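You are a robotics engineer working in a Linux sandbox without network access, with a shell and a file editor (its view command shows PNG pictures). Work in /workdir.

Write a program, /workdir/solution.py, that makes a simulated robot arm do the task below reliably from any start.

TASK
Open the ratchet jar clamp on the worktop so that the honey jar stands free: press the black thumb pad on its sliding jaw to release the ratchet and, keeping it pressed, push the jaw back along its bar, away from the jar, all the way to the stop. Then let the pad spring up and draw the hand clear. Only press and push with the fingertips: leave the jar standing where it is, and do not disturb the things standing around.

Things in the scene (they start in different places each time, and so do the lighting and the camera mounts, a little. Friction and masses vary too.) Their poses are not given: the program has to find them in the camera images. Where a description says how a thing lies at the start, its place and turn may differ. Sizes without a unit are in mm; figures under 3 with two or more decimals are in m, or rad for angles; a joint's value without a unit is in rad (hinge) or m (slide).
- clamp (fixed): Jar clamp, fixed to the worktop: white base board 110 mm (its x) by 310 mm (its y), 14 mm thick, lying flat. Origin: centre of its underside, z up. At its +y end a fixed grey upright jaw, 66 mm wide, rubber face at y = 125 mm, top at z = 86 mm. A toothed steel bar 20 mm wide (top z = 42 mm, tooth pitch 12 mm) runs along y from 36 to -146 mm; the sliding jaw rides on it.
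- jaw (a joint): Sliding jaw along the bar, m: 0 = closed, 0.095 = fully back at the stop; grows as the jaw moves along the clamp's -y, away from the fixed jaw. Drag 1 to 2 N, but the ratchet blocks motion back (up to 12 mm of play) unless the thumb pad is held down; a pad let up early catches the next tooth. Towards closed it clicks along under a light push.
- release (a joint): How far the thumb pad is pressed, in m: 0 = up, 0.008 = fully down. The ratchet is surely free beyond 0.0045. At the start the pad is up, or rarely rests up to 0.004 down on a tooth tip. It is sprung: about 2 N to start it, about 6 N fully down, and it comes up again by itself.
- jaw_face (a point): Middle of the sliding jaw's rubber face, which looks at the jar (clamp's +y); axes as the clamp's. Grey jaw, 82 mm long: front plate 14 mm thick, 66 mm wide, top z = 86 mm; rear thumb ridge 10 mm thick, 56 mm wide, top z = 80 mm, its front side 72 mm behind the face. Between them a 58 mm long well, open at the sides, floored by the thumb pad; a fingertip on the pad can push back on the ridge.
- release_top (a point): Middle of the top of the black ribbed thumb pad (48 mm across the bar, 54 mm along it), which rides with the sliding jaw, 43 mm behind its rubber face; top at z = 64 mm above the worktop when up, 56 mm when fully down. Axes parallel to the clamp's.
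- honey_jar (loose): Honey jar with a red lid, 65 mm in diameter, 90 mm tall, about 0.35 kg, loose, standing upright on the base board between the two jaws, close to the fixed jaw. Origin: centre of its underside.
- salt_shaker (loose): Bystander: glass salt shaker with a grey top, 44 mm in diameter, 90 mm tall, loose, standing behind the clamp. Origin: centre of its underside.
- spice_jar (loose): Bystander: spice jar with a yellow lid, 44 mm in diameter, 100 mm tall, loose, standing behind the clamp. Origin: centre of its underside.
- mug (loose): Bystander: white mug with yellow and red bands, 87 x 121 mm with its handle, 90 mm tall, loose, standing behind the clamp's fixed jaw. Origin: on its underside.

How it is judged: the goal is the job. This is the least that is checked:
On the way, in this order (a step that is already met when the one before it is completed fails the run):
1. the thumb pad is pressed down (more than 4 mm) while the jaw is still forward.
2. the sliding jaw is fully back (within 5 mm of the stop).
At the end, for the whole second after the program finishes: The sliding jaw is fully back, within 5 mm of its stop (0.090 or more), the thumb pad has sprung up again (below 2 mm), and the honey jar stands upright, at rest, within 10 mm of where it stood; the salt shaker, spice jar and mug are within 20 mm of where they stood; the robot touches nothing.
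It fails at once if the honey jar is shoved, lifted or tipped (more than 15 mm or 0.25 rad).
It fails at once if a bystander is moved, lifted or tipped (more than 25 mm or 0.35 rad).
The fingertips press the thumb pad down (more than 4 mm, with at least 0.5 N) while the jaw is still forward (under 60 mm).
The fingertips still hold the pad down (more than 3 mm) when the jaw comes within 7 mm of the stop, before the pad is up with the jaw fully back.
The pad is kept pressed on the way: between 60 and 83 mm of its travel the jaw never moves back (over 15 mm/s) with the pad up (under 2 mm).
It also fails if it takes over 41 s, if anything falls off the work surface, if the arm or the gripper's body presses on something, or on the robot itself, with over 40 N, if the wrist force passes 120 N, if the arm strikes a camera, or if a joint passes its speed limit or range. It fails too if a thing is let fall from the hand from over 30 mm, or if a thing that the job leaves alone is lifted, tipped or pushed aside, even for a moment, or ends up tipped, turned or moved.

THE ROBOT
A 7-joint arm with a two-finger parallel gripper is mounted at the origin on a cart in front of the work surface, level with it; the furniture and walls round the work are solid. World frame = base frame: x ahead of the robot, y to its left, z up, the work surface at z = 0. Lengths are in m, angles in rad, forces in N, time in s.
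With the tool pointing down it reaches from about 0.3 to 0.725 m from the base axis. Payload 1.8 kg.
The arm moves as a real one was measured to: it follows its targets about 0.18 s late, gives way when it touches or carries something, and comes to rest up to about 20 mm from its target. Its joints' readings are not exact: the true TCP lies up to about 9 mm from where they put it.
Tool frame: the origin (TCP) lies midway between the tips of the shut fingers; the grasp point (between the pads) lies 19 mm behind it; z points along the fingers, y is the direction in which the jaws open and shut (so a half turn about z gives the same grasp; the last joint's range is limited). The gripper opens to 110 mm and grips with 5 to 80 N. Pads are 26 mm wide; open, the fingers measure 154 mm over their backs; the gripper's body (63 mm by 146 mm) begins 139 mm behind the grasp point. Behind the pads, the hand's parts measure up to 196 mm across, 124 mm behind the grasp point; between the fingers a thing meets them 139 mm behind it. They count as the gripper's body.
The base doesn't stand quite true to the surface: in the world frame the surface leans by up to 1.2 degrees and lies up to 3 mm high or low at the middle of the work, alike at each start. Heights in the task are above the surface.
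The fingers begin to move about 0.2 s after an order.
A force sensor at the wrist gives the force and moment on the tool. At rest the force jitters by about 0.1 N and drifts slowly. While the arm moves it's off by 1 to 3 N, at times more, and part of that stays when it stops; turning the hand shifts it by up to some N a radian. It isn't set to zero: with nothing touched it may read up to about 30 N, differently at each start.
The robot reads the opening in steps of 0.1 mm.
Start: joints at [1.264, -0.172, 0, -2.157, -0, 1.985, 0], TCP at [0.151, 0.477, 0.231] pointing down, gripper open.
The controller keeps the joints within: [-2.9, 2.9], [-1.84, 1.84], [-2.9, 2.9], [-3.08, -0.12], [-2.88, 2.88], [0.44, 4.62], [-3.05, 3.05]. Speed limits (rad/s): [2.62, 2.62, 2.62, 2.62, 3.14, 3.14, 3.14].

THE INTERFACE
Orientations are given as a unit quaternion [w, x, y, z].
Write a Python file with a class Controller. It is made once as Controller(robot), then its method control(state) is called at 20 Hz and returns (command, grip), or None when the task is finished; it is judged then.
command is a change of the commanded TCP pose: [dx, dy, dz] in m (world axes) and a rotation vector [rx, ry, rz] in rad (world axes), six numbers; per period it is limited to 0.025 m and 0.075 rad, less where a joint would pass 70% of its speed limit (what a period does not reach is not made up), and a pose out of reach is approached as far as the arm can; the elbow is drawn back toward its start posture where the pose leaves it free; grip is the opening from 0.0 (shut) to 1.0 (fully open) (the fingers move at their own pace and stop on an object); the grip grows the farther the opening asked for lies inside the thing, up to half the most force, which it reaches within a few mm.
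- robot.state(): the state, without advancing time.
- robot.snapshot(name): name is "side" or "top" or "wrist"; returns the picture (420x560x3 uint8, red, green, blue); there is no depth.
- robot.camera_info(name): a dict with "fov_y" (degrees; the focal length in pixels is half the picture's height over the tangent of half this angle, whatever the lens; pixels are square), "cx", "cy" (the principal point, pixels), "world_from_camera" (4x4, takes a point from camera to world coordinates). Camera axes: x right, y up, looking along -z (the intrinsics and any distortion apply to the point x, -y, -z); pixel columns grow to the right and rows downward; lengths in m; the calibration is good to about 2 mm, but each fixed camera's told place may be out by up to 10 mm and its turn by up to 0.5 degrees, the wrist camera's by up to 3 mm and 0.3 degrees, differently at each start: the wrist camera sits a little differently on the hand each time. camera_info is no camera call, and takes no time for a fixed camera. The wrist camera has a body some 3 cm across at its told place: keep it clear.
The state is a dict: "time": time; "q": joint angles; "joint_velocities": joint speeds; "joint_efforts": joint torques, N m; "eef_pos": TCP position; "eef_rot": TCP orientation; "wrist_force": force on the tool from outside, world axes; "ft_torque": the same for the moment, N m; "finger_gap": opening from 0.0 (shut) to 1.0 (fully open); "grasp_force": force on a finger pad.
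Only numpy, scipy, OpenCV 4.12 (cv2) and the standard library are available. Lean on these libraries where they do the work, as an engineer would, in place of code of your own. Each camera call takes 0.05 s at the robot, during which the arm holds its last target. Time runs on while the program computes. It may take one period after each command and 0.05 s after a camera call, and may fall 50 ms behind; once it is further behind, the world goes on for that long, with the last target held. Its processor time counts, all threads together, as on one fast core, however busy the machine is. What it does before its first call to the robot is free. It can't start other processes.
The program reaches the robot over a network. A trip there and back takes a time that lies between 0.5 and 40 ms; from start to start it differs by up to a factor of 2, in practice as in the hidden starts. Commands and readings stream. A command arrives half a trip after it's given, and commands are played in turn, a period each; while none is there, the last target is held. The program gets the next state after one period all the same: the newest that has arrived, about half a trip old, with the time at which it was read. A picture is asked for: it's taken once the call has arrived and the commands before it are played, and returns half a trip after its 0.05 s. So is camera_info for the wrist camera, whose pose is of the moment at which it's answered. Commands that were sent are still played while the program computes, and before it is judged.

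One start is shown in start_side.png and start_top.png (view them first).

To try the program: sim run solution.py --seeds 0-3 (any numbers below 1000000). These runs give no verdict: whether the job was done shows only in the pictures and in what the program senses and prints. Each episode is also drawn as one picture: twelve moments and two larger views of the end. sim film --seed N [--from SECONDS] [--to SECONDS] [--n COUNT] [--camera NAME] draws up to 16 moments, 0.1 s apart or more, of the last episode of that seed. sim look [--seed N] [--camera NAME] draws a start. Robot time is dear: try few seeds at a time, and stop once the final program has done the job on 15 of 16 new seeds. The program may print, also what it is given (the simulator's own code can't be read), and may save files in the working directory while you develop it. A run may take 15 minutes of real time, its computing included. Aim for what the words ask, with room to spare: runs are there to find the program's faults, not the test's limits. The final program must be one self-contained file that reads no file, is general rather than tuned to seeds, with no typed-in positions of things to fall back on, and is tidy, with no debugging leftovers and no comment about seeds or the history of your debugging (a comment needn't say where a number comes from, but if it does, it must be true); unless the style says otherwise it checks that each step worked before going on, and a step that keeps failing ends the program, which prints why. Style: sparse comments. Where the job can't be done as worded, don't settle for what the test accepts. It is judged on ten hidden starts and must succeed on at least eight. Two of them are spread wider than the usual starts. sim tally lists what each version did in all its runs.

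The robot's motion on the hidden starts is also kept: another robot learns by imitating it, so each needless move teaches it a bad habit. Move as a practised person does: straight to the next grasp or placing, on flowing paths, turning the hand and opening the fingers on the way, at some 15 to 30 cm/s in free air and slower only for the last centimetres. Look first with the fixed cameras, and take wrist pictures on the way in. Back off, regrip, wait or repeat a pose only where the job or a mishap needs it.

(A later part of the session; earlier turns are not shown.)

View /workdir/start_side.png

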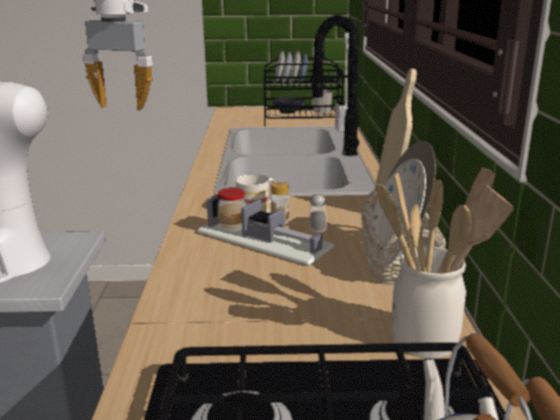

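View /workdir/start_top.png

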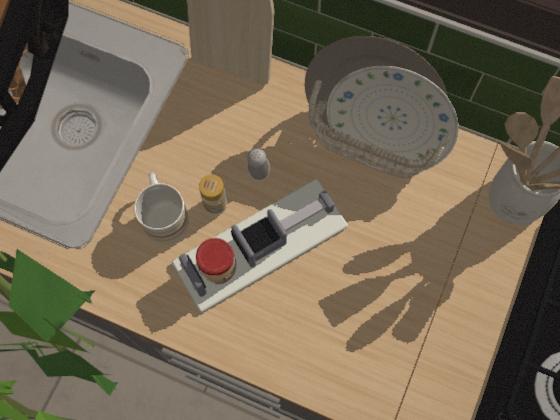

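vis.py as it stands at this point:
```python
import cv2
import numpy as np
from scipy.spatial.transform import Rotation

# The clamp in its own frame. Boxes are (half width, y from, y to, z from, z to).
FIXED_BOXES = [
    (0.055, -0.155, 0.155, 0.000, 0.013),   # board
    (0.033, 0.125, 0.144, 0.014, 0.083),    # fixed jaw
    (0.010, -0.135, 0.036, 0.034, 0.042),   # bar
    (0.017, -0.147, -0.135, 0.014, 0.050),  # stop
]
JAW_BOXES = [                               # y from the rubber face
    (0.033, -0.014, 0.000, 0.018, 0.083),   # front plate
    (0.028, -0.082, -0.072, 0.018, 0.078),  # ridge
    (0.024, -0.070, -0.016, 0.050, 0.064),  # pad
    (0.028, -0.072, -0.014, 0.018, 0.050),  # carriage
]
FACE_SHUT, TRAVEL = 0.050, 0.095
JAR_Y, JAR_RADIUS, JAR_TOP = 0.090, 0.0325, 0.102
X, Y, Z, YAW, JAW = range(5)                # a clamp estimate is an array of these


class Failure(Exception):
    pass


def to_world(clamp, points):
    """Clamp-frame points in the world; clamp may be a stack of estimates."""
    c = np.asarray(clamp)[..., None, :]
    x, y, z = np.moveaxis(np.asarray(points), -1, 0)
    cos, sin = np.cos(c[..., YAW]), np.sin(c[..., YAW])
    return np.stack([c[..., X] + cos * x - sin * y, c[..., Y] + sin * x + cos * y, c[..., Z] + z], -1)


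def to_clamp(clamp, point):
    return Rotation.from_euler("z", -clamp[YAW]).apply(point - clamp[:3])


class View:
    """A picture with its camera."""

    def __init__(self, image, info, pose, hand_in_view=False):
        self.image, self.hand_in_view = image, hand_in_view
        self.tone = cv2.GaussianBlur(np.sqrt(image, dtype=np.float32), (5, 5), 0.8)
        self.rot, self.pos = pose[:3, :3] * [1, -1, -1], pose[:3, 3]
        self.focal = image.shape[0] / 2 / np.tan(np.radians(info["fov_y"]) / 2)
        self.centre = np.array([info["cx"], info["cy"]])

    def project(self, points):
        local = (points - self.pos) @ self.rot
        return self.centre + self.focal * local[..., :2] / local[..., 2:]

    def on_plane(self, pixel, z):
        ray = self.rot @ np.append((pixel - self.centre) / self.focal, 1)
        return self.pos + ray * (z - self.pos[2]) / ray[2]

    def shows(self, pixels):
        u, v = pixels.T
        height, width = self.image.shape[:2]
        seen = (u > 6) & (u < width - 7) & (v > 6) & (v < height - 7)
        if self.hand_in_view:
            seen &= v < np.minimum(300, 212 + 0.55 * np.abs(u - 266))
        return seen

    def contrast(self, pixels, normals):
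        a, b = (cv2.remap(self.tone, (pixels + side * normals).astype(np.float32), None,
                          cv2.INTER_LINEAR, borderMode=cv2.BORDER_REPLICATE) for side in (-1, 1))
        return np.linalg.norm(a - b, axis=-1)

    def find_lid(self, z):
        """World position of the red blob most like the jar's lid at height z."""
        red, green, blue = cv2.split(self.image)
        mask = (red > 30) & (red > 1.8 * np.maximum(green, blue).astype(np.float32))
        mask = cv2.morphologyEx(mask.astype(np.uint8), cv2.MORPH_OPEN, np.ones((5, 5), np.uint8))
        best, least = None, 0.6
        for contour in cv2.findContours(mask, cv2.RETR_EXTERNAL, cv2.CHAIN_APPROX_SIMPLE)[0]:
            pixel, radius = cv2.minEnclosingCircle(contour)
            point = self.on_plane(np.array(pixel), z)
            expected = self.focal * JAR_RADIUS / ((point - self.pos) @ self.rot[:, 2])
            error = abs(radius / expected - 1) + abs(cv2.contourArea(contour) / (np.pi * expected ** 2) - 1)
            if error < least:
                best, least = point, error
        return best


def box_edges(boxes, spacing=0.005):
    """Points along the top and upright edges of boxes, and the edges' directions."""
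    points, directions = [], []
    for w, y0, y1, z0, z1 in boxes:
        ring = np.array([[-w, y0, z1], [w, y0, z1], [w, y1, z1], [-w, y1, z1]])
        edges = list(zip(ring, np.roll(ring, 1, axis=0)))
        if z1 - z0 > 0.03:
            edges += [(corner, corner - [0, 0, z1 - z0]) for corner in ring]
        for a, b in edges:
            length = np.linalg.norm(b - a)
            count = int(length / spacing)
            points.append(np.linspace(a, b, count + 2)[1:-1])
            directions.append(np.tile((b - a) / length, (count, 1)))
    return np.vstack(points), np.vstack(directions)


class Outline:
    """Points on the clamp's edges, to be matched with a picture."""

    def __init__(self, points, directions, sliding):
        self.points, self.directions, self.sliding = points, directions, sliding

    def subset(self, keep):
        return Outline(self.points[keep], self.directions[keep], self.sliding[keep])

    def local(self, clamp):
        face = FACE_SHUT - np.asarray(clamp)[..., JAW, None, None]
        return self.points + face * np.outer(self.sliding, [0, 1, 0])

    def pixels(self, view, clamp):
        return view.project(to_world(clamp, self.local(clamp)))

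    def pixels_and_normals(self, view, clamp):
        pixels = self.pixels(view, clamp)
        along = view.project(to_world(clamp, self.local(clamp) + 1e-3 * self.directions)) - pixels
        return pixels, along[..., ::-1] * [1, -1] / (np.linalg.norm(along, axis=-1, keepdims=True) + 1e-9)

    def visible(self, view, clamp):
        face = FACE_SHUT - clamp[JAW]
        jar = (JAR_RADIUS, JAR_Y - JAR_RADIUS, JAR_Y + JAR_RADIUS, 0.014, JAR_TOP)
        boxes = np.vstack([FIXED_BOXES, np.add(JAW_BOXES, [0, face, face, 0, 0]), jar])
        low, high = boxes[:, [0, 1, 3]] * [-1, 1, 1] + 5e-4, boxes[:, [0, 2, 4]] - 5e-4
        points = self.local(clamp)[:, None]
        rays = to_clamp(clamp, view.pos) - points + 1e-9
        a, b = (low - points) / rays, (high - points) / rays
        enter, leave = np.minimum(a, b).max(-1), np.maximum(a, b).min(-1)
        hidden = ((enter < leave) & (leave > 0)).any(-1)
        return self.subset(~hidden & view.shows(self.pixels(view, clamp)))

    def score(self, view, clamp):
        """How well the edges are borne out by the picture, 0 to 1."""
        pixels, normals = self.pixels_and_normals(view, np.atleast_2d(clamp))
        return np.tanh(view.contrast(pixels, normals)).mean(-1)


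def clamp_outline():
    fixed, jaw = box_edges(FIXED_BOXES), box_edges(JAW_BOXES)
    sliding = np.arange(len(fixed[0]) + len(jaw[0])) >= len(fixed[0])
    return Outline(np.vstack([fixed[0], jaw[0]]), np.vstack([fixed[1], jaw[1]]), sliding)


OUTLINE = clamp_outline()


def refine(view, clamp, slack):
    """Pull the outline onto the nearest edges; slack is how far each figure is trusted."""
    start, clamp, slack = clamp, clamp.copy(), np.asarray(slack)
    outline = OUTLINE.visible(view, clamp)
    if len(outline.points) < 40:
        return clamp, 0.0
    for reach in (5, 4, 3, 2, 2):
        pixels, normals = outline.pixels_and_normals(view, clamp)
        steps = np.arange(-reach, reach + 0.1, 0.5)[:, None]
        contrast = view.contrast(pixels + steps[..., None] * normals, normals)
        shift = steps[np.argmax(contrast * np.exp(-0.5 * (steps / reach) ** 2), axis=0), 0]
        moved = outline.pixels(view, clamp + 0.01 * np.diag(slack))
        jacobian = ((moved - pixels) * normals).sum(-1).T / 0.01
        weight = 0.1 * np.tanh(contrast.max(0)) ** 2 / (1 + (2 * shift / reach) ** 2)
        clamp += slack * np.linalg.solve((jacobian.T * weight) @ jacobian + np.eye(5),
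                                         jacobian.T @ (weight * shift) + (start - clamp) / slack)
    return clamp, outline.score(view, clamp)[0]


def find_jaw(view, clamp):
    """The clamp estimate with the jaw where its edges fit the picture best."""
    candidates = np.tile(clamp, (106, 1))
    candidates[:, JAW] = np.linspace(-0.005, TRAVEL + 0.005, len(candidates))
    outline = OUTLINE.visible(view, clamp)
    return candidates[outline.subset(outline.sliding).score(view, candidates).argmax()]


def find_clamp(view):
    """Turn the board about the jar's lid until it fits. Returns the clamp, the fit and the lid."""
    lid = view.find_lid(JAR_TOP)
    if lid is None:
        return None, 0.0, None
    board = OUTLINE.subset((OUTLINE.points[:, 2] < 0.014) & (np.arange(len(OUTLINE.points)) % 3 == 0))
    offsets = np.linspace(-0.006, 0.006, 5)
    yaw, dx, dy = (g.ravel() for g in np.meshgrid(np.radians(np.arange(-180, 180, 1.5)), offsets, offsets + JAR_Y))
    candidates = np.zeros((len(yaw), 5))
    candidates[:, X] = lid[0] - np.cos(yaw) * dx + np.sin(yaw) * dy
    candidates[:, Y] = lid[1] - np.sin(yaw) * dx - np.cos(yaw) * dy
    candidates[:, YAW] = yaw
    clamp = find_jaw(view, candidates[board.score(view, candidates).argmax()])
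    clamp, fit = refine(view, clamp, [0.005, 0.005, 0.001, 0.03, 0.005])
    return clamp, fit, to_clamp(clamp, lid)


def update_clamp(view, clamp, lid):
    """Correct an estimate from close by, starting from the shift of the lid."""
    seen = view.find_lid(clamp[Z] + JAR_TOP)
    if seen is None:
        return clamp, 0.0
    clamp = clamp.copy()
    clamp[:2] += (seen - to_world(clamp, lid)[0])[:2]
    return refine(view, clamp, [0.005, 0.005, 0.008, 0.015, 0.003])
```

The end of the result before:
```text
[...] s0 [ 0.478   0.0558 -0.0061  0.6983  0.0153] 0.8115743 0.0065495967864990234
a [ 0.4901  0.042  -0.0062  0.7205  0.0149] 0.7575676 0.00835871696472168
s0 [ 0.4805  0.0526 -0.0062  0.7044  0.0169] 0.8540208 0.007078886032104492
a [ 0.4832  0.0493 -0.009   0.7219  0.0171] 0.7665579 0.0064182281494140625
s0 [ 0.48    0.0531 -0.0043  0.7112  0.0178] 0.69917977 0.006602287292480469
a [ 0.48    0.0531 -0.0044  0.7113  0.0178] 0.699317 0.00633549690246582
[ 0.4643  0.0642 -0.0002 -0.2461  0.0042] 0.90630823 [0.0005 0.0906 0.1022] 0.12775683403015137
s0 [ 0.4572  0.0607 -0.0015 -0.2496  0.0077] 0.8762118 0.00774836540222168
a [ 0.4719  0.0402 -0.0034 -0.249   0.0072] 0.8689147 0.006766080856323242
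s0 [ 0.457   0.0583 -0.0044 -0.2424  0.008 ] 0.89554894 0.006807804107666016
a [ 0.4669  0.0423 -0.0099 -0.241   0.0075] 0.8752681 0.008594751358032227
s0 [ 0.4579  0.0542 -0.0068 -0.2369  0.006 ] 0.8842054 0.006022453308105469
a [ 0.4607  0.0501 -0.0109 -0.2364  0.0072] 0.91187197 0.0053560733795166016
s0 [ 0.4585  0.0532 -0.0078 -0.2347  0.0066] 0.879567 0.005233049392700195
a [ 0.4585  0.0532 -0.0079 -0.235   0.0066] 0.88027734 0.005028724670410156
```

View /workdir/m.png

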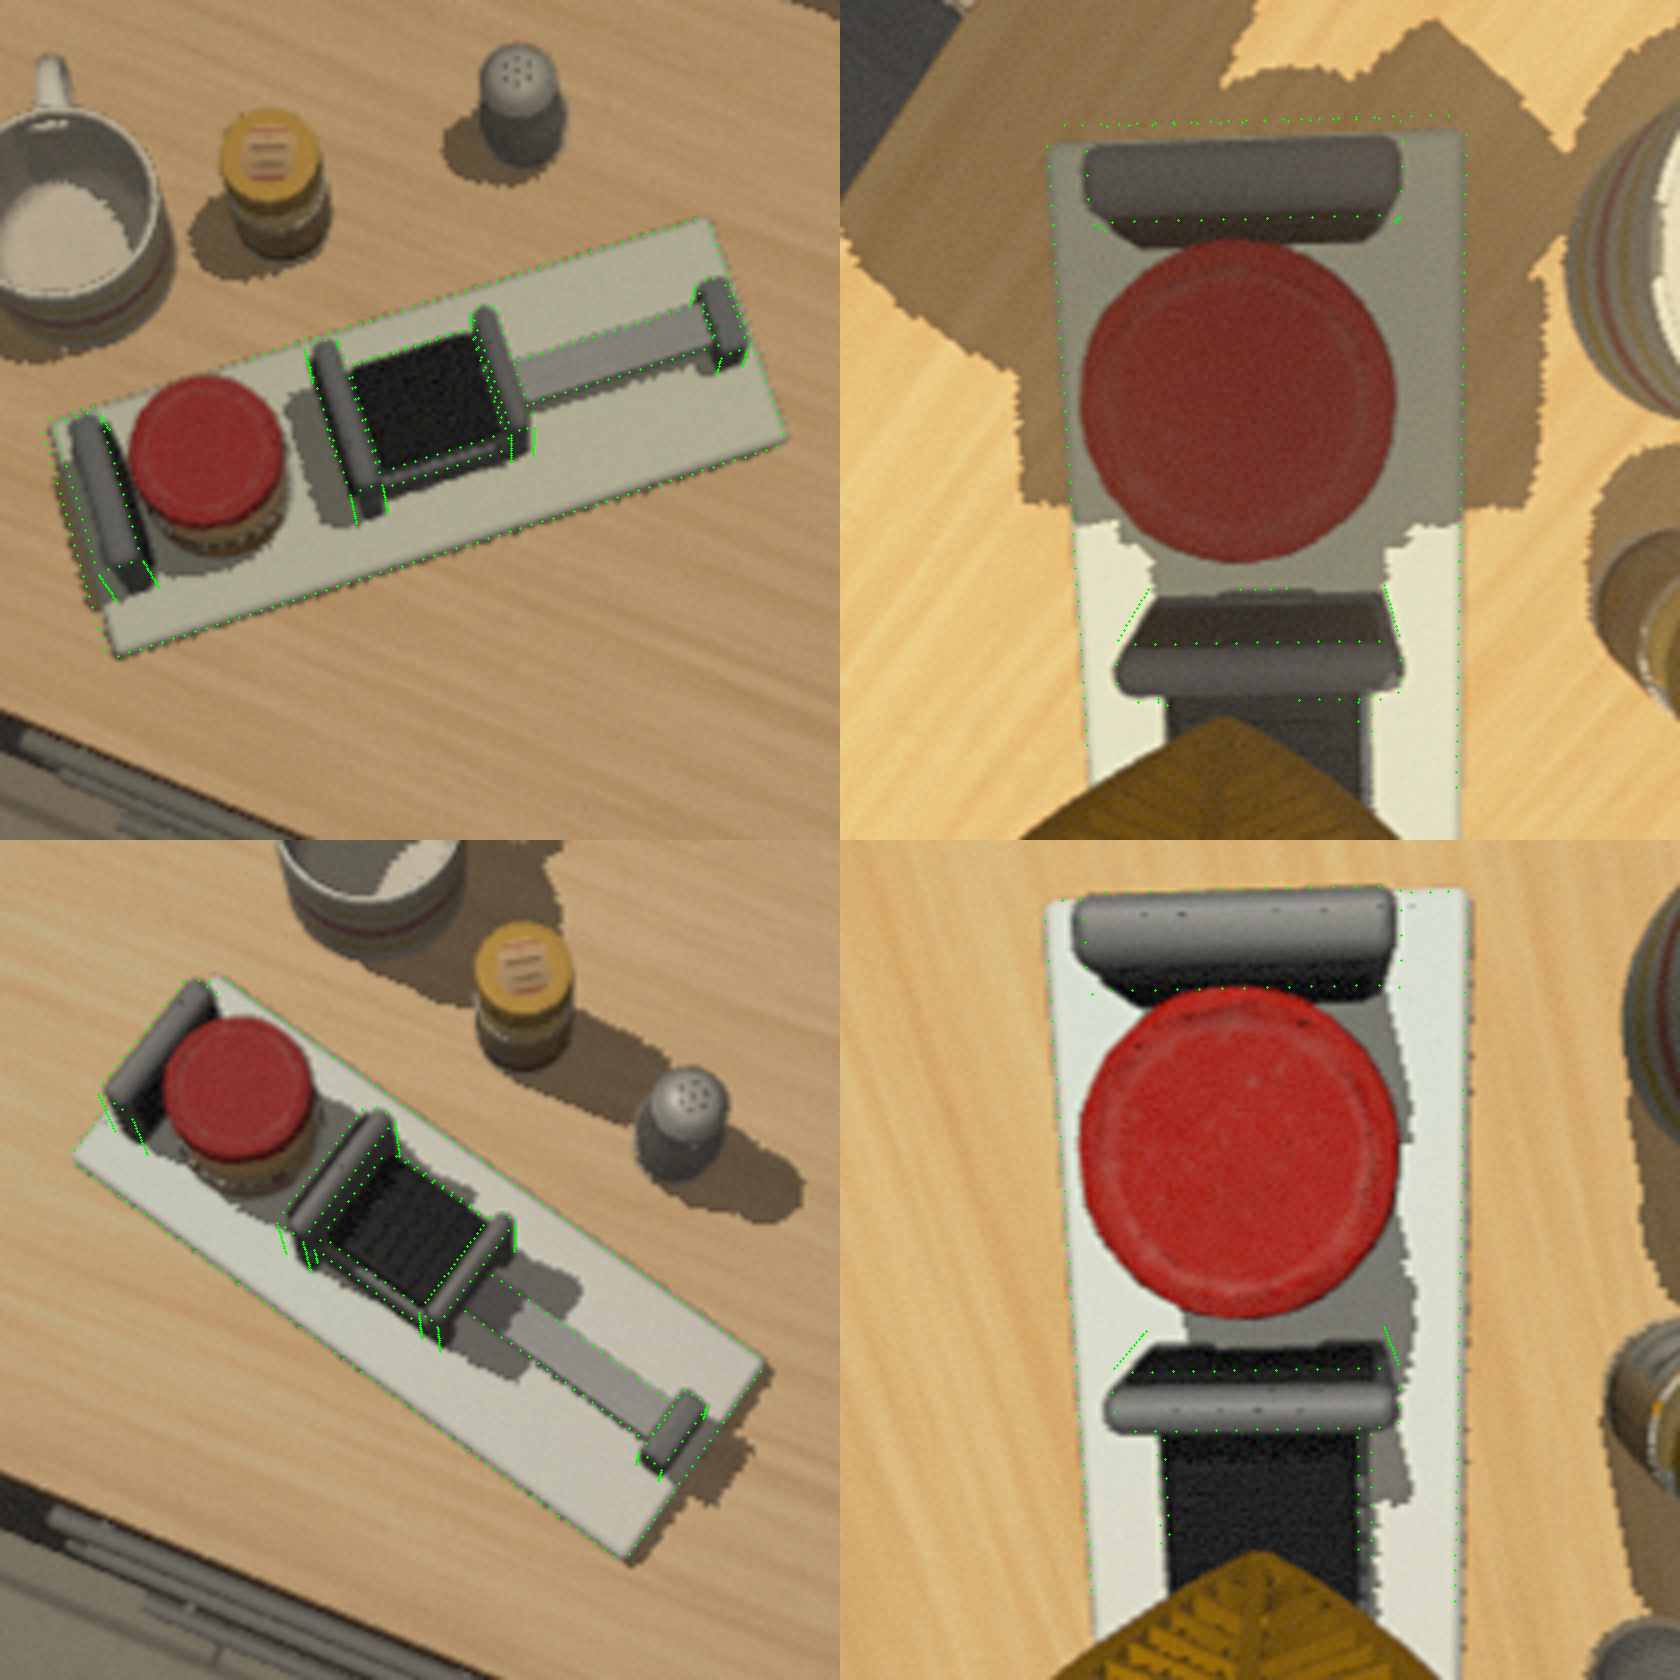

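```bash
cd /workdir; sed -i 's/(0.033, 0.125, 0.144, 0.014, 0.083),  /(0.033, 0.125, 0.141, 0.024, 0.083),  /; s/(0.033, -0.014, 0.000, 0.018, 0.083)/(0.032, -0.014, 0.000, 0.030, 0.083)/' vis.py
cat > ctl.py <<'E'


def tool_pose(state):
    pose = np.eye(4)
    pose[:3, :3] = Rotation.from_quat(np.roll(state["eef_rot"], -1)).as_matrix()
    pose[:3, 3] = state["eef_pos"]
    return pose


def smoothstep(x):
    x = np.clip(x, 0, 1)
    return x * x * (3 - 2 * x)


def limited(vector, most):
    return vector * min(1, most / (np.linalg.norm(vector) + 1e-12))


def on_jaw(clamp, behind_face, height):
    return to_world(clamp, [0, FACE_SHUT - clamp[JAW] - behind_face, height])[0]


def hand_turn(clamp):
    """Fingers down, edge-on to the ridge, with the camera on the jar's side."""
    return Rotation.from_euler("xz", [np.pi, clamp[YAW] + np.pi / 2])


DT = 0.05
LAG = 0.23
UP = np.array([0.0, 0.0, 1.0])
PRESS_AT = 0.046
PAD_UP, PAD_DOWN = 0.064, 0.056
PRESS_FORCE, STOP_FORCE = 11.0, 9.0


class Controller:
    def __init__(self, robot):
        self.robot = robot
        self.state = robot.state()
        pose = tool_pose(self.state)
        self.target, self.turn = pose[:3, 3].copy(), Rotation.from_matrix(pose[:3, :3])
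        self.wrist_info = robot.camera_info("wrist")
        self.wrist_mount = np.linalg.inv(pose) @ self.wrist_info["world_from_camera"]
        self.forces = deque(maxlen=6)
        self.steps = self.job()

    def control(self, state):
        self.state = state
        self.forces.append(state["wrist_force"])
        try:
            return next(self.steps, None)
        except Failure as why:
            print(f"Stopped: {why}")
            return None

    @property
    def pos(self):
        return np.asarray(self.state["eef_pos"])

    @property
    def now(self):
        return self.state["time"]

    @property
    def force(self):
        return self.state["wrist_force"] - self.zero

    def command(self, target, turn=None):
        move = limited(target - self.target, 0.02)
        spin = np.zeros(3) if turn is None else limited((turn * self.turn.inv()).as_rotvec(), 0.07)
        self.target = self.target + move
        self.turn = Rotation.from_rotvec(spin) * self.turn
        return np.concatenate([move, spin]), 0.0

    def wrist_view(self):
        before = self.state
        image = self.robot.snapshot("wrist")
        after = self.robot.state()
        share = np.clip(1 - 0.06 / max(after["time"] - before["time"], 1e-3), 0, 1)
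        pose = (1 - share) * tool_pose(before) + share * tool_pose(after)
        return View(image, self.wrist_info, pose @ self.wrist_mount, hand_in_view=True)

    def job(self):
        info = self.robot.camera_info("top")
        self.clamp, fit, self.lid = find_clamp(View(self.robot.snapshot("top"), info, info["world_from_camera"]))
        print('top', self.clamp, fit)
        yield self.command(self.target)
        yield from self.approach()
        yield from self.press()
        yield from self.slide()
        yield from self.lift()
        v = self.wrist_view()
        c = find_jaw(v, np.r_[self.clamp[:4], TRAVEL])
        print('end', c, refine(v, c, [.002,.002,.002,.005,.005]))

    def approach(self):
        start, first_turn = self.target.copy(), self.turn
        above = on_jaw(self.clamp, PRESS_AT, PAD_UP + 0.025)
        corner = np.append(above[:2], start[2])
        u = np.linspace(0, 1, 200)[:, None]
        path = (1 - u) ** 3 * start + 3 * u * (1 - u) ** 2 * (0.3 * start + 0.7 * corner) + 3 * u * u * (1 - u) * corner + u ** 3 * above
        run = np.append(0, np.cumsum(np.linalg.norm(np.diff(path, axis=0), axis=1)))
        done, speed, looked = 0.0, 0.0, False
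        shift, wanted_shift, trim = np.zeros(3), np.zeros(3), np.zeros(3)
        history = [(self.now, start)]
        while done < run[-1]:
            left = run[-1] - done
            speed = min(speed + 0.6 * DT, 0.28, 0.04 + 1.1 * left)
            done += speed * DT
            if not looked and np.linalg.norm((self.pos - above)[:2]) < 0.035:
                looked = True
                self.clamp, fit = update_clamp(self.wrist_view(), self.clamp, self.lid)
                wanted_shift = on_jaw(self.clamp, PRESS_AT, PAD_UP + 0.025) - above
                print('wrist', self.clamp, fit, self.pos, wanted_shift)
            shift += limited(0.3 * (wanted_shift - shift), 0.003)
            point = np.array([np.interp(done, run, axis) for axis in path.T]) + shift
            history.append((self.now, point))
            if looked:
                times, points = zip(*history)
                due = np.array([np.interp(self.now - LAG, times, axis) for axis in np.transpose(points)])
                trim += 0.12 * (due - self.pos) * [1, 1, 0]
            share = smoothstep(done / (run[-1] - 0.09))
            turn = Rotation.from_rotvec(share * (hand_turn(self.clamp) * first_turn.inv()).as_rotvec()) * first_turn
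            yield self.command(point + trim, turn)

    def press(self):
        self.phase = 'press'
        self.zero = np.mean(self.forces, axis=0)
        aim = on_jaw(self.clamp, PRESS_AT, PAD_DOWN)
        while self.force[2] < PRESS_FORCE - 1.5:
            if self.pos[2] < aim[2] - 0.02 or self.target[2] < aim[2] - 0.06:
                raise Failure("no pad")
            centring = 0.08 * (aim - self.pos) * [1, 1, 0] * (self.force[2] < 1.5)
            yield self.command(self.target + centring - 0.035 * DT * UP * np.clip((PRESS_FORCE - self.force[2]) / 6, 0.3, 1))
        print('pressed', self.pos - aim)

    def slide(self):
        self.phase = 'slide'
        back = Rotation.from_euler("z", self.clamp[YAW]).apply([0, -1, 0])
        end = on_jaw(np.r_[self.clamp[:4], TRAVEL], PRESS_AT, PAD_DOWN)
        speed, t0 = 0.0, self.now
        while self.force @ -back < STOP_FORCE:
            left = (end - self.pos) @ back
            if left < -0.035 or self.now - t0 > 8:
                raise Failure("no stop")
            speed = min(speed + 0.3 * DT, 0.08, max(0.025, 1.8 * left))
            dz = np.clip(0.002 * (self.force[2] - PRESS_FORCE), -0.02, 0.02)
            yield self.command(self.target + (speed * back + dz * UP) * DT)
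        print('stop', (end - self.pos) @ back)

    def lift(self):
        self.phase = 'lift'
        back = Rotation.from_euler("z", self.clamp[YAW]).apply([0, -1, 0])
        start = self.target.copy()
        ease = (self.pos - self.target) @ back * back
        for k in range(1, 31):
            yield self.command(start + 0.14 * smoothstep(k / 30) * UP + 0.7 * ease * smoothstep(k / 8))
        for k in range(5):
            yield self.command(self.target)
E
cat > wrap.py <<'E'


import pickle as _pk
_C = Controller
class _R:
    def __init__(s, r): s.r = r; s.pics = []
    def state(s): return s.r.state()
    def camera_info(s, n): return s.r.camera_info(n)
    def snapshot(s, n):
        im = s.r.snapshot(n); s.pics.append((n, im)); return im
_V = View.__init__; _views = []
def _vi(self, *a, **k): _V(self, *a, **k); _views.append((a, k))
View.__init__ = _vi
class Controller(_C):
    def __init__(s, r):
        np.set_printoptions(precision=4, suppress=True, linewidth=200)
        s.log = []; _views.clear(); super().__init__(_R(r))
    def control(s, st):
        c = super().control(st)
        g = s.steps; names = []
        while g is not None and getattr(g, 'gi_frame', None) is not None: names.append(g.__name__); g = g.gi_yieldfrom
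        s.log.append((st, s.target.copy(), names[-1] if names else '', getattr(s, 'zero', None), getattr(s, 'clamp', None)))
        if c is None:
            key = int(s.robot.pics[0][1].sum()); print('key', key)
            _pk.dump(dict(log=s.log, views=list(_views), lid=getattr(s,'lid',None)), open(f'/workdir/data/r_{key}.pk', 'wb'))
        return c
E
(echo "from collections import deque"; cat vis.py ctl.py wrap.py) > dev.py
cat > show.py <<'E'
import sys,pickle
from vis import *
np.set_printoptions(precision=1,suppress=True,linewidth=200,floatmode='fixed')
D=pickle.load(open(f'data/r_{sys.argv[1]}.pk','rb'));L=D['log']
c=[l[4] for l in L if l[2]=='press'][0];z=[l[3] for l in L if l[2]=='press'][0]
Ri=Rotation.from_euler('z',-c[3])
print('pad aim y',(FACE_SHUT-c[4]-.046)*1e3)
for st,tg,ph,_,_ in L:
    if st['time']>float(sys.argv[2]):
        ax=Ri.apply(Rotation.from_quat(st['eef_rot'],scalar_first=True).apply([0,0,1]))
        print(f"{st['time']:.2f} {ph:8}",to_clamp(c,st['eef_pos'])*1e3,to_clamp(c,tg)*1e3,Ri.apply(st['wrist_force']-z),np.degrees(ax[:2]),round(st['finger_gap']*110,1))
E
sim run dev.py --seeds 1
```

```text
seed 1: ran (10.47 s, 0.05 s of it while the program computed)
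  peaks (forces smoothed over 0.04 s; joint_speed as a share of its limit): {'wrist_N': 15.78, 'joint_speed': 0.43}
  printed:
    top [ 0.4715  0.0724 -0.0001  0.6996  0.0141] 0.8977593
    wrist [ 0.4815  0.0523 -0.003   0.7108  0.0174] 0.7751359 [0.4503 0.0859 0.1708] [ 0.0122 -0.0225 -0.0029]
    pressed [ 0.0054 -0.0003  0.0062]
    stop -0.0059174962674394295
    end [ 0.4815  0.0523 -0.003   0.7108  0.095 ] (array([ 0.4788,  0.0486, -0.0028,  0.7113,  0.094 ]), np.float32(0.8341453))
    key 72624764
seed 1 drawn, picture: /workdir/pics/film_5_1.png
1 run
```

```bash
cd /workdir; python3 show.py 72624764 2
```

View /workdir/pics/film_5_1.png

```text
pad aim y -13.430202675925207
2.02 approach [  8.0 154.6 216.4] [  8.6  91.0 201.3] [-0.2  0.2 -0.1] [-0.7  0.9] 0.5
2.07 approach [  5.8 142.5 214.3] [  8.2  81.7 197.6] [0.3 0.5 0.5] [-0.6  1.1] 0.5
2.12 approach [  4.0 131.1 212.0] [  7.8  73.1 193.7] [ 0.2  0.8 -0.1] [-0.5  1.3] 0.5
2.17 approach [  2.6 120.1 209.4] [  7.5  65.2 189.5] [ 1.4 -0.3 -0.5] [-0.4  1.4] 0.5
2.22 approach [  1.5 109.5 206.5] [  7.2  58.0 185.1] [ 1.2 -0.8 -0.9] [-0.2  1.4] 0.5
2.27 approach [  0.7  99.2 203.3] [  7.0  51.4 180.5] [ 1.1 -1.0  1.4] [-0.2  1.3] 0.5
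2.32 approach [ -0.1  89.4 199.9] [  6.7  45.6 175.7] [ 1.5 -0.8  1.2] [-0.2  1.2] 0.5
2.37 approach [ -0.6  79.9 196.2] [  6.5  40.3 170.9] [ 1.2 -0.3  1.1] [-0.2  1.0] 0.5
2.42 approach [ -1.2  71.2 192.2] [  6.4  35.7 165.9] [-0.4 -1.1  1.3] [-0.2  0.7] 0.5
2.47 approach [ -1.5  63.5 187.9] [  6.2  31.7 161.0] [ 0.0 -0.7  0.4] [-0.3  0.5] 0.5
2.52 approach [ -1.7  56.9 183.4] [  6.1  28.3 156.0] [0.3 0.4 1.9] [-0.3  0.4] 0.5
2.57 approach [ -1.8  51.0 178.6] [  5.9  25.3 151.2] [ 0.7  0.3 -0.5] [-0.4  0.4] 0.5
2.62 approach [ -1.7  45.8 173.8] [  6.2  19.0 146.1] [ 1.1 -0.2  1.9] [-0.4  0.3] 0.5
2.76 approach [ -1.8  33.7 159.5] [  6.4  13.2 141.1] [-0.2 -0.0  1.6] [-0.6  0.3] 0.5
2.81 approach [ -2.2  30.3 155.0] [  6.7   7.8 136.3] [ 0.0 -0.4  0.6] [-0.8  0.2] 0.5
2.86 approach [ -2.8  27.9 151.2] [  7.0   2.4 131.7] [ 0.8  0.1 -0.9] [-1.0  0.2] 0.5
2.91 approach [ -2.7  25.8 148.0] [  7.2  -2.7 127.2] [0.0 0.8 0.0] [-1.0  0.2] 0.5
2.96 approach [ -1.9  23.4 145.0] [  7.3  -7.6 123.0] [-0.6  1.5  0.5] [-0.9  0.3] 0.5
3.01 approach [ -1.2  20.0 142.0] [  7.4 -11.5 119.0] [0.1 1.6 0.3] [-0.8  0.4] 0.5
3.06 approach [ -0.8  15.8 138.6] [  7.6 -14.6 115.2] [-0.2  0.5 -0.1] [-0.7  0.5] 0.5
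3.11 approach [ -0.7  10.8 134.9] [  7.8 -17.1 111.7] [ 0.3 -0.3  0.2] [-0.6  0.5] 0.5
3.16 approach [ -0.9   5.5 131.0] [  7.9 -19.0 108.4] [ 0.5 -0.6  0.5] [-0.5  0.6] 0.5
3.21 approach [ -1.3   0.1 126.9] [  8.2 -20.3 105.3] [ 0.9 -0.9 -1.4] [-0.5  0.6] 0.5
3.26 approach [ -1.7  -4.8 122.8] [  8.4 -21.1 102.4] [ 1.0 -0.2 -0.3] [-0.5  0.6] 0.5
3.31 approach [ -2.0  -9.1 118.6] [  8.7 -21.4  99.6] [ 0.4  0.5 -0.1] [-0.6  0.5] 0.5
3.36 approach [ -2.1 -12.6 114.6] [  8.9 -21.4  97.0] [-0.8  0.5 -0.1] [-0.7  0.5] 0.5
3.41 approach [ -2.0 -15.2 110.7] [  9.2 -21.1  94.6] [ 0.5 -1.0  0.4] [-0.8  0.4] 0.5
3.46 approach [ -1.7 -17.0 107.0] [  9.4 -20.6  92.3] [ 0.1 -0.2  0.6] [-0.9  0.4] 0.5
3.51 approach [ -1.2 -18.1 103.6] [  9.6 -20.0  90.1] [-0.3  0.5  0.3] [-1.0  0.3] 0.5
3.56 approach [ -0.6 -18.6 100.4] [  9.6 -19.4  89.0] [-0.0  0.1 -0.3] [-1.1  0.3] 0.5
3.61 press    [ -0.1 -18.7  97.4] [  9.6 -18.9  87.3] [ 0.5  0.1 -0.8] [-1.2  0.3] 0.5
3.66 press    [  0.5 -18.5  94.9] [  9.6 -18.5  85.5] [ 0.2  0.2 -0.6] [-1.2  0.3] 0.5
3.71 press    [  1.1 -18.2  92.6] [  9.5 -18.2  83.8] [ 0.5  0.2 -0.2] [-1.3  0.2] 0.5
3.76 press    [  1.7 -17.9  90.7] [  9.4 -17.8  82.0] [ 0.8  0.1 -0.3] [-1.4  0.2] 0.5
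3.81 press    [  2.2 -17.5  89.0] [  9.2 -17.5  80.3] [0.4 0.3 0.0] [-1.4  0.2] 0.5
3.86 press    [  2.8 -17.2  87.7] [  9.0 -17.2  78.5] [ 0.5  0.6 -0.1] [-1.4  0.2] 0.5
3.91 press    [  3.2 -17.1  86.4] [  8.7 -16.9  76.8] [-0.0  0.8  0.3] [-1.4  0.2] 0.5
3.96 press    [  3.6 -17.1  85.2] [  8.4 -16.6  75.0] [ 0.2  0.7 -0.3] [-1.5  0.2] 0.5
4.01 press    [  3.8 -17.2  84.0] [  8.1 -16.3  73.3] [ 0.4  0.9 -0.2] [-1.5  0.2] 0.5
4.06 press    [  4.1 -17.3  82.8] [  7.8 -16.0  71.5] [0.9 0.4 0.4] [-1.5  0.1] 0.5
4.11 press    [  4.3 -17.5  81.5] [  7.5 -15.6  69.8] [0.8 0.2 0.2] [-1.5  0.1] 0.5
4.16 press    [  4.4 -17.7  80.1] [  7.1 -15.3  68.0] [0.6 0.2 0.7] [-1.5  0.1] 0.5
4.21 press    [  4.4 -17.8  78.4] [  6.7 -14.9  66.3] [ 0.5 -0.2  0.4] [-1.5  0.1] 0.5
4.26 press    [  4.3 -17.7  76.7] [  6.4 -14.6  64.5] [ 0.2 -0.3  0.4] [-1.5  0.1] 0.5
4.31 press    [  4.0 -17.5  74.9] [  6.1 -14.3  62.8] [ 0.8 -0.3  0.2] [-1.5  0.1] 0.5
4.36 press    [  3.7 -17.3  72.9] [  5.8 -14.0  61.0] [ 0.8 -0.2  1.1] [-1.5  0.1] 0.5
4.41 press    [  3.4 -17.0  71.0] [  5.8 -14.0  59.3] [0.2 0.4 2.6] [-1.5  0.1] 0.5
4.46 press    [  3.6 -17.1  69.6] [  5.8 -14.0  57.5] [-0.1  0.3  2.9] [-1.4  0.0] 0.5
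4.51 press    [  3.5 -17.0  68.6] [  5.8 -14.0  55.8] [0.2 0.2 3.3] [-1.4  0.0] 0.5
4.56 press    [  3.6 -17.0  67.9] [  5.8 -14.0  54.0] [0.1 0.1 3.9] [-1.4  0.0] 0.5
4.61 press    [  3.6 -17.0  67.3] [  5.8 -14.0  52.3] [-0.0 -0.0  4.1] [-1.3 -0.0] 0.5
4.66 press    [  3.6 -17.0  66.6] [  5.8 -14.0  50.5] [-0.2 -0.2  4.2] [-1.2 -0.0] 0.5
4.71 press    [  3.6 -17.0  65.8] [  5.8 -14.0  48.8] [-0.6 -0.5  4.6] [-1.2  0.0] 0.5
4.76 press    [  3.6 -17.0  64.9] [  5.8 -14.0  47.1] [-0.4 -0.2  5.2] [-1.1  0.0] 0.5
4.81 press    [  3.7 -17.0  63.9] [  5.8 -14.0  45.5] [-0.5  0.3  5.8] [-1.1  0.0] 0.5
4.86 press    [  3.7 -17.0  62.8] [  5.8 -14.0  44.2] [-0.4  0.5  6.3] [-1.0  0.0] 0.5
4.91 slide    [  3.9 -17.2  62.2] [  5.8 -14.7  44.4] [-2.3  1.1 13.8] [-1.0  0.0] 0.5
4.96 slide    [  3.9 -17.2  62.2] [  5.8 -16.2  44.7] [-3.3  1.7 13.7] [-1.0  0.0] 0.5
5.01 slide    [  3.9 -17.2  62.2] [  5.8 -18.5  45.0] [-2.9  1.6 14.4] [-0.9  0.1] 0.5
5.06 slide    [  3.9 -17.3  62.1] [  5.8 -21.5  45.5] [-2.9  1.7 15.2] [-0.9  0.1] 0.5
5.11 slide    [  3.9 -17.4  62.1] [  5.8 -25.2  45.9] [-2.8  1.7 15.5] [-0.9  0.1] 0.5
5.16 slide    [  3.8 -17.6  62.1] [  5.8 -29.2  46.4] [-2.8  1.7 15.5] [-0.9  0.1] 0.5
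5.21 slide    [  3.8 -18.2  62.1] [  5.8 -33.2  46.7] [-2.1  2.1 14.7] [-0.8  0.1] 0.5
5.26 slide    [  3.7 -19.1  62.3] [  5.8 -37.2  46.8] [-1.2  2.6 11.9] [-0.7  0.2] 0.5
5.31 slide    [  3.5 -20.3  62.5] [  5.8 -41.2  46.7] [-0.8  2.5 10.0] [-0.6  0.2] 0.5
5.36 slide    [  3.4 -21.8  62.6] [  5.8 -45.2  46.5] [-0.3  2.1  9.1] [-0.5  0.2] 0.5
5.41 slide    [  3.3 -23.9  62.6] [  5.8 -49.2  46.3] [-0.4  2.6  8.3] [-0.3  0.3] 0.5
5.46 slide    [  3.3 -26.6  62.7] [  5.8 -53.2  46.0] [0.1 2.6 8.7] [-0.2  0.3] 0.5
5.51 slide    [  3.3 -29.9  62.7] [  5.8 -57.2  45.9] [-0.1  2.6  9.5] [-0.2  0.3] 0.5
5.56 slide    [  3.3 -33.7  62.7] [  5.8 -61.2  45.8] [ 0.4  1.8 10.4] [-0.1  0.2] 0.5
5.61 slide    [  3.3 -38.0  62.7] [  5.8 -65.2  45.7] [-0.4  3.2 10.0] [-0.0  0.2] 0.5
5.66 slide    [  3.2 -42.5  62.8] [  5.8 -69.2  45.6] [-0.6  2.3 10.2] [0.0 0.1] 0.5
5.71 slide    [  3.2 -47.1  62.8] [  5.8 -73.2  45.5] [-1.6  2.8  9.4] [0.1 0.0] 0.5
5.76 slide    [  3.1 -51.7  62.9] [  5.8 -76.7  45.4] [-1.2  3.3 10.6] [ 0.2 -0.1] 0.5
5.81 slide    [  3.1 -56.4  62.9] [  5.8 -79.8  45.4] [-1.9  2.8 10.9] [ 0.2 -0.1] 0.5
5.86 slide    [  3.1 -61.0  63.0] [  5.8 -82.5  45.5] [-1.6  2.3 11.6] [ 0.3 -0.3] 0.5
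5.91 slide    [  3.0 -65.7  63.0] [  5.8 -84.8  45.5] [-2.0  3.6 11.1] [ 0.3 -0.4] 0.5
5.96 slide    [  3.0 -70.1  63.1] [  5.8 -86.7  45.5] [-2.7  2.8 11.2] [ 0.4 -0.5] 0.5
6.01 slide    [  2.9 -74.4  63.2] [  5.8 -88.2  45.7] [-2.4  2.5 12.4] [ 0.4 -0.6] 0.5
6.06 slide    [  2.9 -78.5  63.2] [  5.8 -89.4  45.9] [-2.5  1.6 13.0] [ 0.5 -0.7] 0.5
6.11 slide    [  2.9 -82.2  63.3] [  5.8 -90.7  46.0] [-2.1  2.8 12.6] [ 0.5 -0.8] 0.5
6.16 slide    [  2.9 -85.3  63.3] [  5.8 -91.9  46.1] [-1.9  1.7 12.1] [ 0.5 -0.8] 0.5
6.21 slide    [  2.8 -88.0  63.3] [  5.8 -93.2  46.3] [-2.5  2.2 12.7] [ 0.5 -0.9] 0.5
6.26 slide    [  2.8 -90.1  63.4] [  5.8 -94.4  46.5] [-2.4  2.1 12.8] [ 0.5 -0.9] 0.5
6.31 slide    [  2.8 -91.8  63.4] [  5.8 -95.7  46.6] [-2.8  1.7 12.1] [ 0.5 -0.9] 0.5
6.36 slide    [  2.8 -93.2  63.5] [  5.8 -96.9  46.7] [-2.8  2.1 12.0] [ 0.5 -0.9] 0.5
6.41 slide    [  2.7 -94.4  63.5] [  5.8 -98.2  46.8] [-2.7  2.0 12.5] [ 0.5 -0.9] 0.5
6.46 slide    [  2.7 -95.4  63.5] [  5.8 -99.4  46.9] [-3.0  2.0 11.8] [ 0.5 -0.9] 0.5
6.51 slide    [  2.6 -95.8  63.4] [   5.8 -100.7   47.1] [-2.1  3.3 12.7] [ 0.4 -0.8] 0.5
6.56 slide    [  2.8 -95.7  63.5] [   5.8 -101.9   47.2] [-2.9  2.9 12.3] [ 0.4 -0.7] 0.5
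6.61 slide    [  2.7 -95.8  63.5] [   5.8 -103.2   47.3] [-2.7  3.5 11.8] [ 0.3 -0.6] 0.5
6.66 slide    [  2.6 -96.0  63.5] [   5.8 -104.4   47.4] [-2.5  4.3 12.3] [ 0.3 -0.5] 0.5
6.71 slide    [  2.6 -96.0  63.5] [   5.8 -105.7   47.6] [-2.9  4.3 12.5] [ 0.2 -0.4] 0.5
6.76 slide    [  2.6 -96.1  63.5] [   5.8 -106.9   47.7] [-2.4  4.7 12.4] [ 0.2 -0.4] 0.5
6.81 slide    [  2.5 -96.2  63.5] [   5.8 -108.2   47.8] [-2.0  5.4 11.9] [ 0.1 -0.3] 0.5
6.86 slide    [  2.5 -96.3  63.5] [   5.8 -109.4   47.9] [-1.9  5.8 12.2] [ 0.1 -0.2] 0.5
6.91 slide    [  2.5 -96.4  63.5] [   5.8 -110.7   48.1] [-2.3  5.9 12.1] [ 0.0 -0.1] 0.5
6.96 slide    [  2.5 -96.5  63.5] [   5.8 -111.9   48.2] [-2.2  6.7 12.3] [-0.0 -0.0] 0.5
7.01 slide    [  2.5 -96.6  63.5] [   5.8 -113.2   48.3] [-2.3  6.6 12.4] [-0.0  0.1] 0.5
7.06 slide    [  2.5 -96.7  63.5] [   5.8 -114.4   48.4] [-2.0  7.0 12.1] [-0.1  0.2] 0.5
7.11 slide    [  2.5 -96.8  63.6] [   5.8 -115.7   48.6] [-1.8  7.8 12.7] [-0.1  0.3] 0.5
7.16 slide    [  2.5 -96.8  63.6] [   5.8 -116.9   48.7] [-2.0  8.1 12.2] [-0.2  0.4] 0.5
7.21 slide    [  2.4 -96.8  63.6] [   5.8 -118.2   48.9] [-2.3  8.2 12.3] [-0.2  0.5] 0.5
7.26 slide    [  2.4 -96.9  63.6] [   5.8 -119.4   49.0] [-2.3  8.6 12.4] [-0.2  0.6] 0.5
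7.31 lift     [  2.4 -96.9  63.6] [   5.8 -118.7   49.5] [-2.2  9.1 12.7] [-0.3  0.7] 0.5
7.36 lift     [  2.3 -97.0  63.7] [   5.8 -117.0   50.8] [-2.5  9.6 12.9] [-0.3  0.8] 0.5
7.41 lift     [  2.3 -97.0  63.7] [   5.8 -114.4   52.9] [-2.4  9.7 12.7] [-0.4  0.9] 0.5
7.46 lift     [  2.2 -96.9  63.7] [   5.8 -111.5   55.8] [-2.2  9.8 13.0] [-0.4  1.0] 0.5
7.51 lift     [  2.3 -96.9  63.7] [   5.8 -108.7   59.4] [-2.6  9.4 12.4] [-0.4  1.1] 0.5
7.56 lift     [  2.3 -96.8  63.7] [   5.8 -106.1   63.6] [-2.7  8.5 11.4] [-0.4  1.1] 0.5
7.61 lift     [  2.4 -96.8  63.7] [   5.8 -104.3   68.3] [-2.9  7.9 11.3] [-0.4  1.1] 0.5
7.66 lift     [  2.5 -96.7  63.7] [   5.8 -103.7   73.6] [-3.7  6.9 10.8] [-0.4  1.2] 0.5
7.71 lift     [  2.5 -96.6  63.8] [   5.8 -103.7   79.2] [-3.1  5.6  9.0] [-0.4  1.2] 0.5
7.76 lift     [  2.7 -96.5  64.1] [   5.8 -103.7   85.3] [-3.2  3.8  6.6] [-0.4  1.2] 0.5
7.81 lift     [  2.8 -96.6  64.5] [   5.8 -103.7   91.7] [-2.5  3.9  4.8] [-0.4  1.2] 0.5
7.86 lift     [  2.9 -96.6  65.3] [   5.8 -103.7   98.3] [-2.4  3.6  3.6] [-0.4  1.2] 0.5
7.91 lift     [  3.1 -96.7  67.1] [   5.8 -103.7  105.1] [-2.2  3.1  3.2] [-0.4  1.2] 0.5
7.96 lift     [  3.4 -97.0  70.0] [   5.8 -103.7  112.0] [-0.7  3.0  1.7] [-0.4  1.2] 0.5
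8.01 lift     [  4.0 -97.1  73.7] [   5.8 -103.7  119.0] [-0.4  3.4 -0.8] [-0.4  1.2] 0.5
8.06 lift     [  5.2 -97.3  77.9] [   5.8 -103.7  126.0] [ 0.2  4.1 -1.3] [-0.3  1.2] 0.5
8.11 lift     [  6.4 -97.6  82.8] [   5.8 -103.7  132.9] [ 0.3  2.5 -1.1] [-0.3  1.2] 0.5
8.16 lift     [  7.5 -98.1  88.5] [   5.8 -103.7  139.7] [ 0.7  0.6 -1.4] [-0.2  1.2] 0.5
8.21 lift     [  8.9 -99.8  95.2] [   5.8 -103.7  146.3] [ 1.3  1.4 -1.7] [-0.1  1.0] 0.5
8.26 lift     [  10.0 -101.8  102.9] [   5.8 -103.7  152.7] [ 0.2  0.3 -0.2] [0.1 0.8] 0.5
8.31 lift     [  10.7 -103.5  110.9] [   5.8 -103.7  158.8] [0.4 1.6 0.7] [0.2 0.7] 0.5
8.36 lift     [  11.0 -104.7  119.0] [   5.8 -103.7  164.4] [0.0 0.5 0.0] [0.3 0.6] 0.5
8.41 lift     [  11.2 -105.5  127.1] [   5.8 -103.7  169.7] [ 0.9 -0.9  1.2] [0.3 0.6] 0.5
8.46 lift     [  11.1 -105.9  134.8] [   5.8 -103.7  174.4] [ 0.7 -0.0 -0.1] [0.4 0.6] 0.5
8.51 lift     [  11.1 -106.0  142.1] [   5.8 -103.7  178.6] [ 0.5 -0.1  0.3] [0.5 0.6] 0.5
8.56 lift     [  11.1 -105.9  148.9] [   5.8 -103.7  182.2] [0.4 0.8 0.2] [0.5 0.6] 0.5
8.61 lift     [  11.0 -105.7  155.2] [   5.8 -103.7  185.1] [ 0.9  1.0 -0.2] [0.5 0.6] 0.5
8.66 lift     [  11.0 -105.5  160.9] [   5.8 -103.7  187.2] [-0.1  1.0  0.1] [0.6 0.6] 0.5
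8.71 lift     [  11.1 -105.3  166.0] [   5.8 -103.7  188.5] [0.1 0.1 0.2] [0.6 0.6] 0.5
8.76 lift     [  11.2 -105.1  170.5] [   5.8 -103.7  189.0] [ 0.8 -0.2  0.6] [0.6 0.6] 0.5
8.81 lift     [  11.2 -105.0  174.3] [   5.8 -103.7  189.0] [ 0.6 -0.2  0.6] [0.7 0.6] 0.5
8.86 lift     [  11.3 -105.0  177.5] [   5.8 -103.7  189.0] [-0.2 -0.1  0.9] [0.7 0.6] 0.5
8.91 lift     [  11.4 -105.1  180.0] [   5.8 -103.7  189.0] [-0.3  0.6  0.1] [0.7 0.5] 0.5
8.96 lift     [  11.5 -105.2  181.7] [   5.8 -103.7  189.0] [0.1 0.6 0.6] [0.7 0.5] 0.5
9.01 lift     [  11.5 -105.3  182.6] [   5.8 -103.7  189.0] [0.1 0.5 0.3] [0.8 0.5] 0.5
9.06          [  11.6 -105.3  182.9] [   5.8 -103.7  189.0] [0.4 0.2 0.3] [0.8 0.5] 0.5
```

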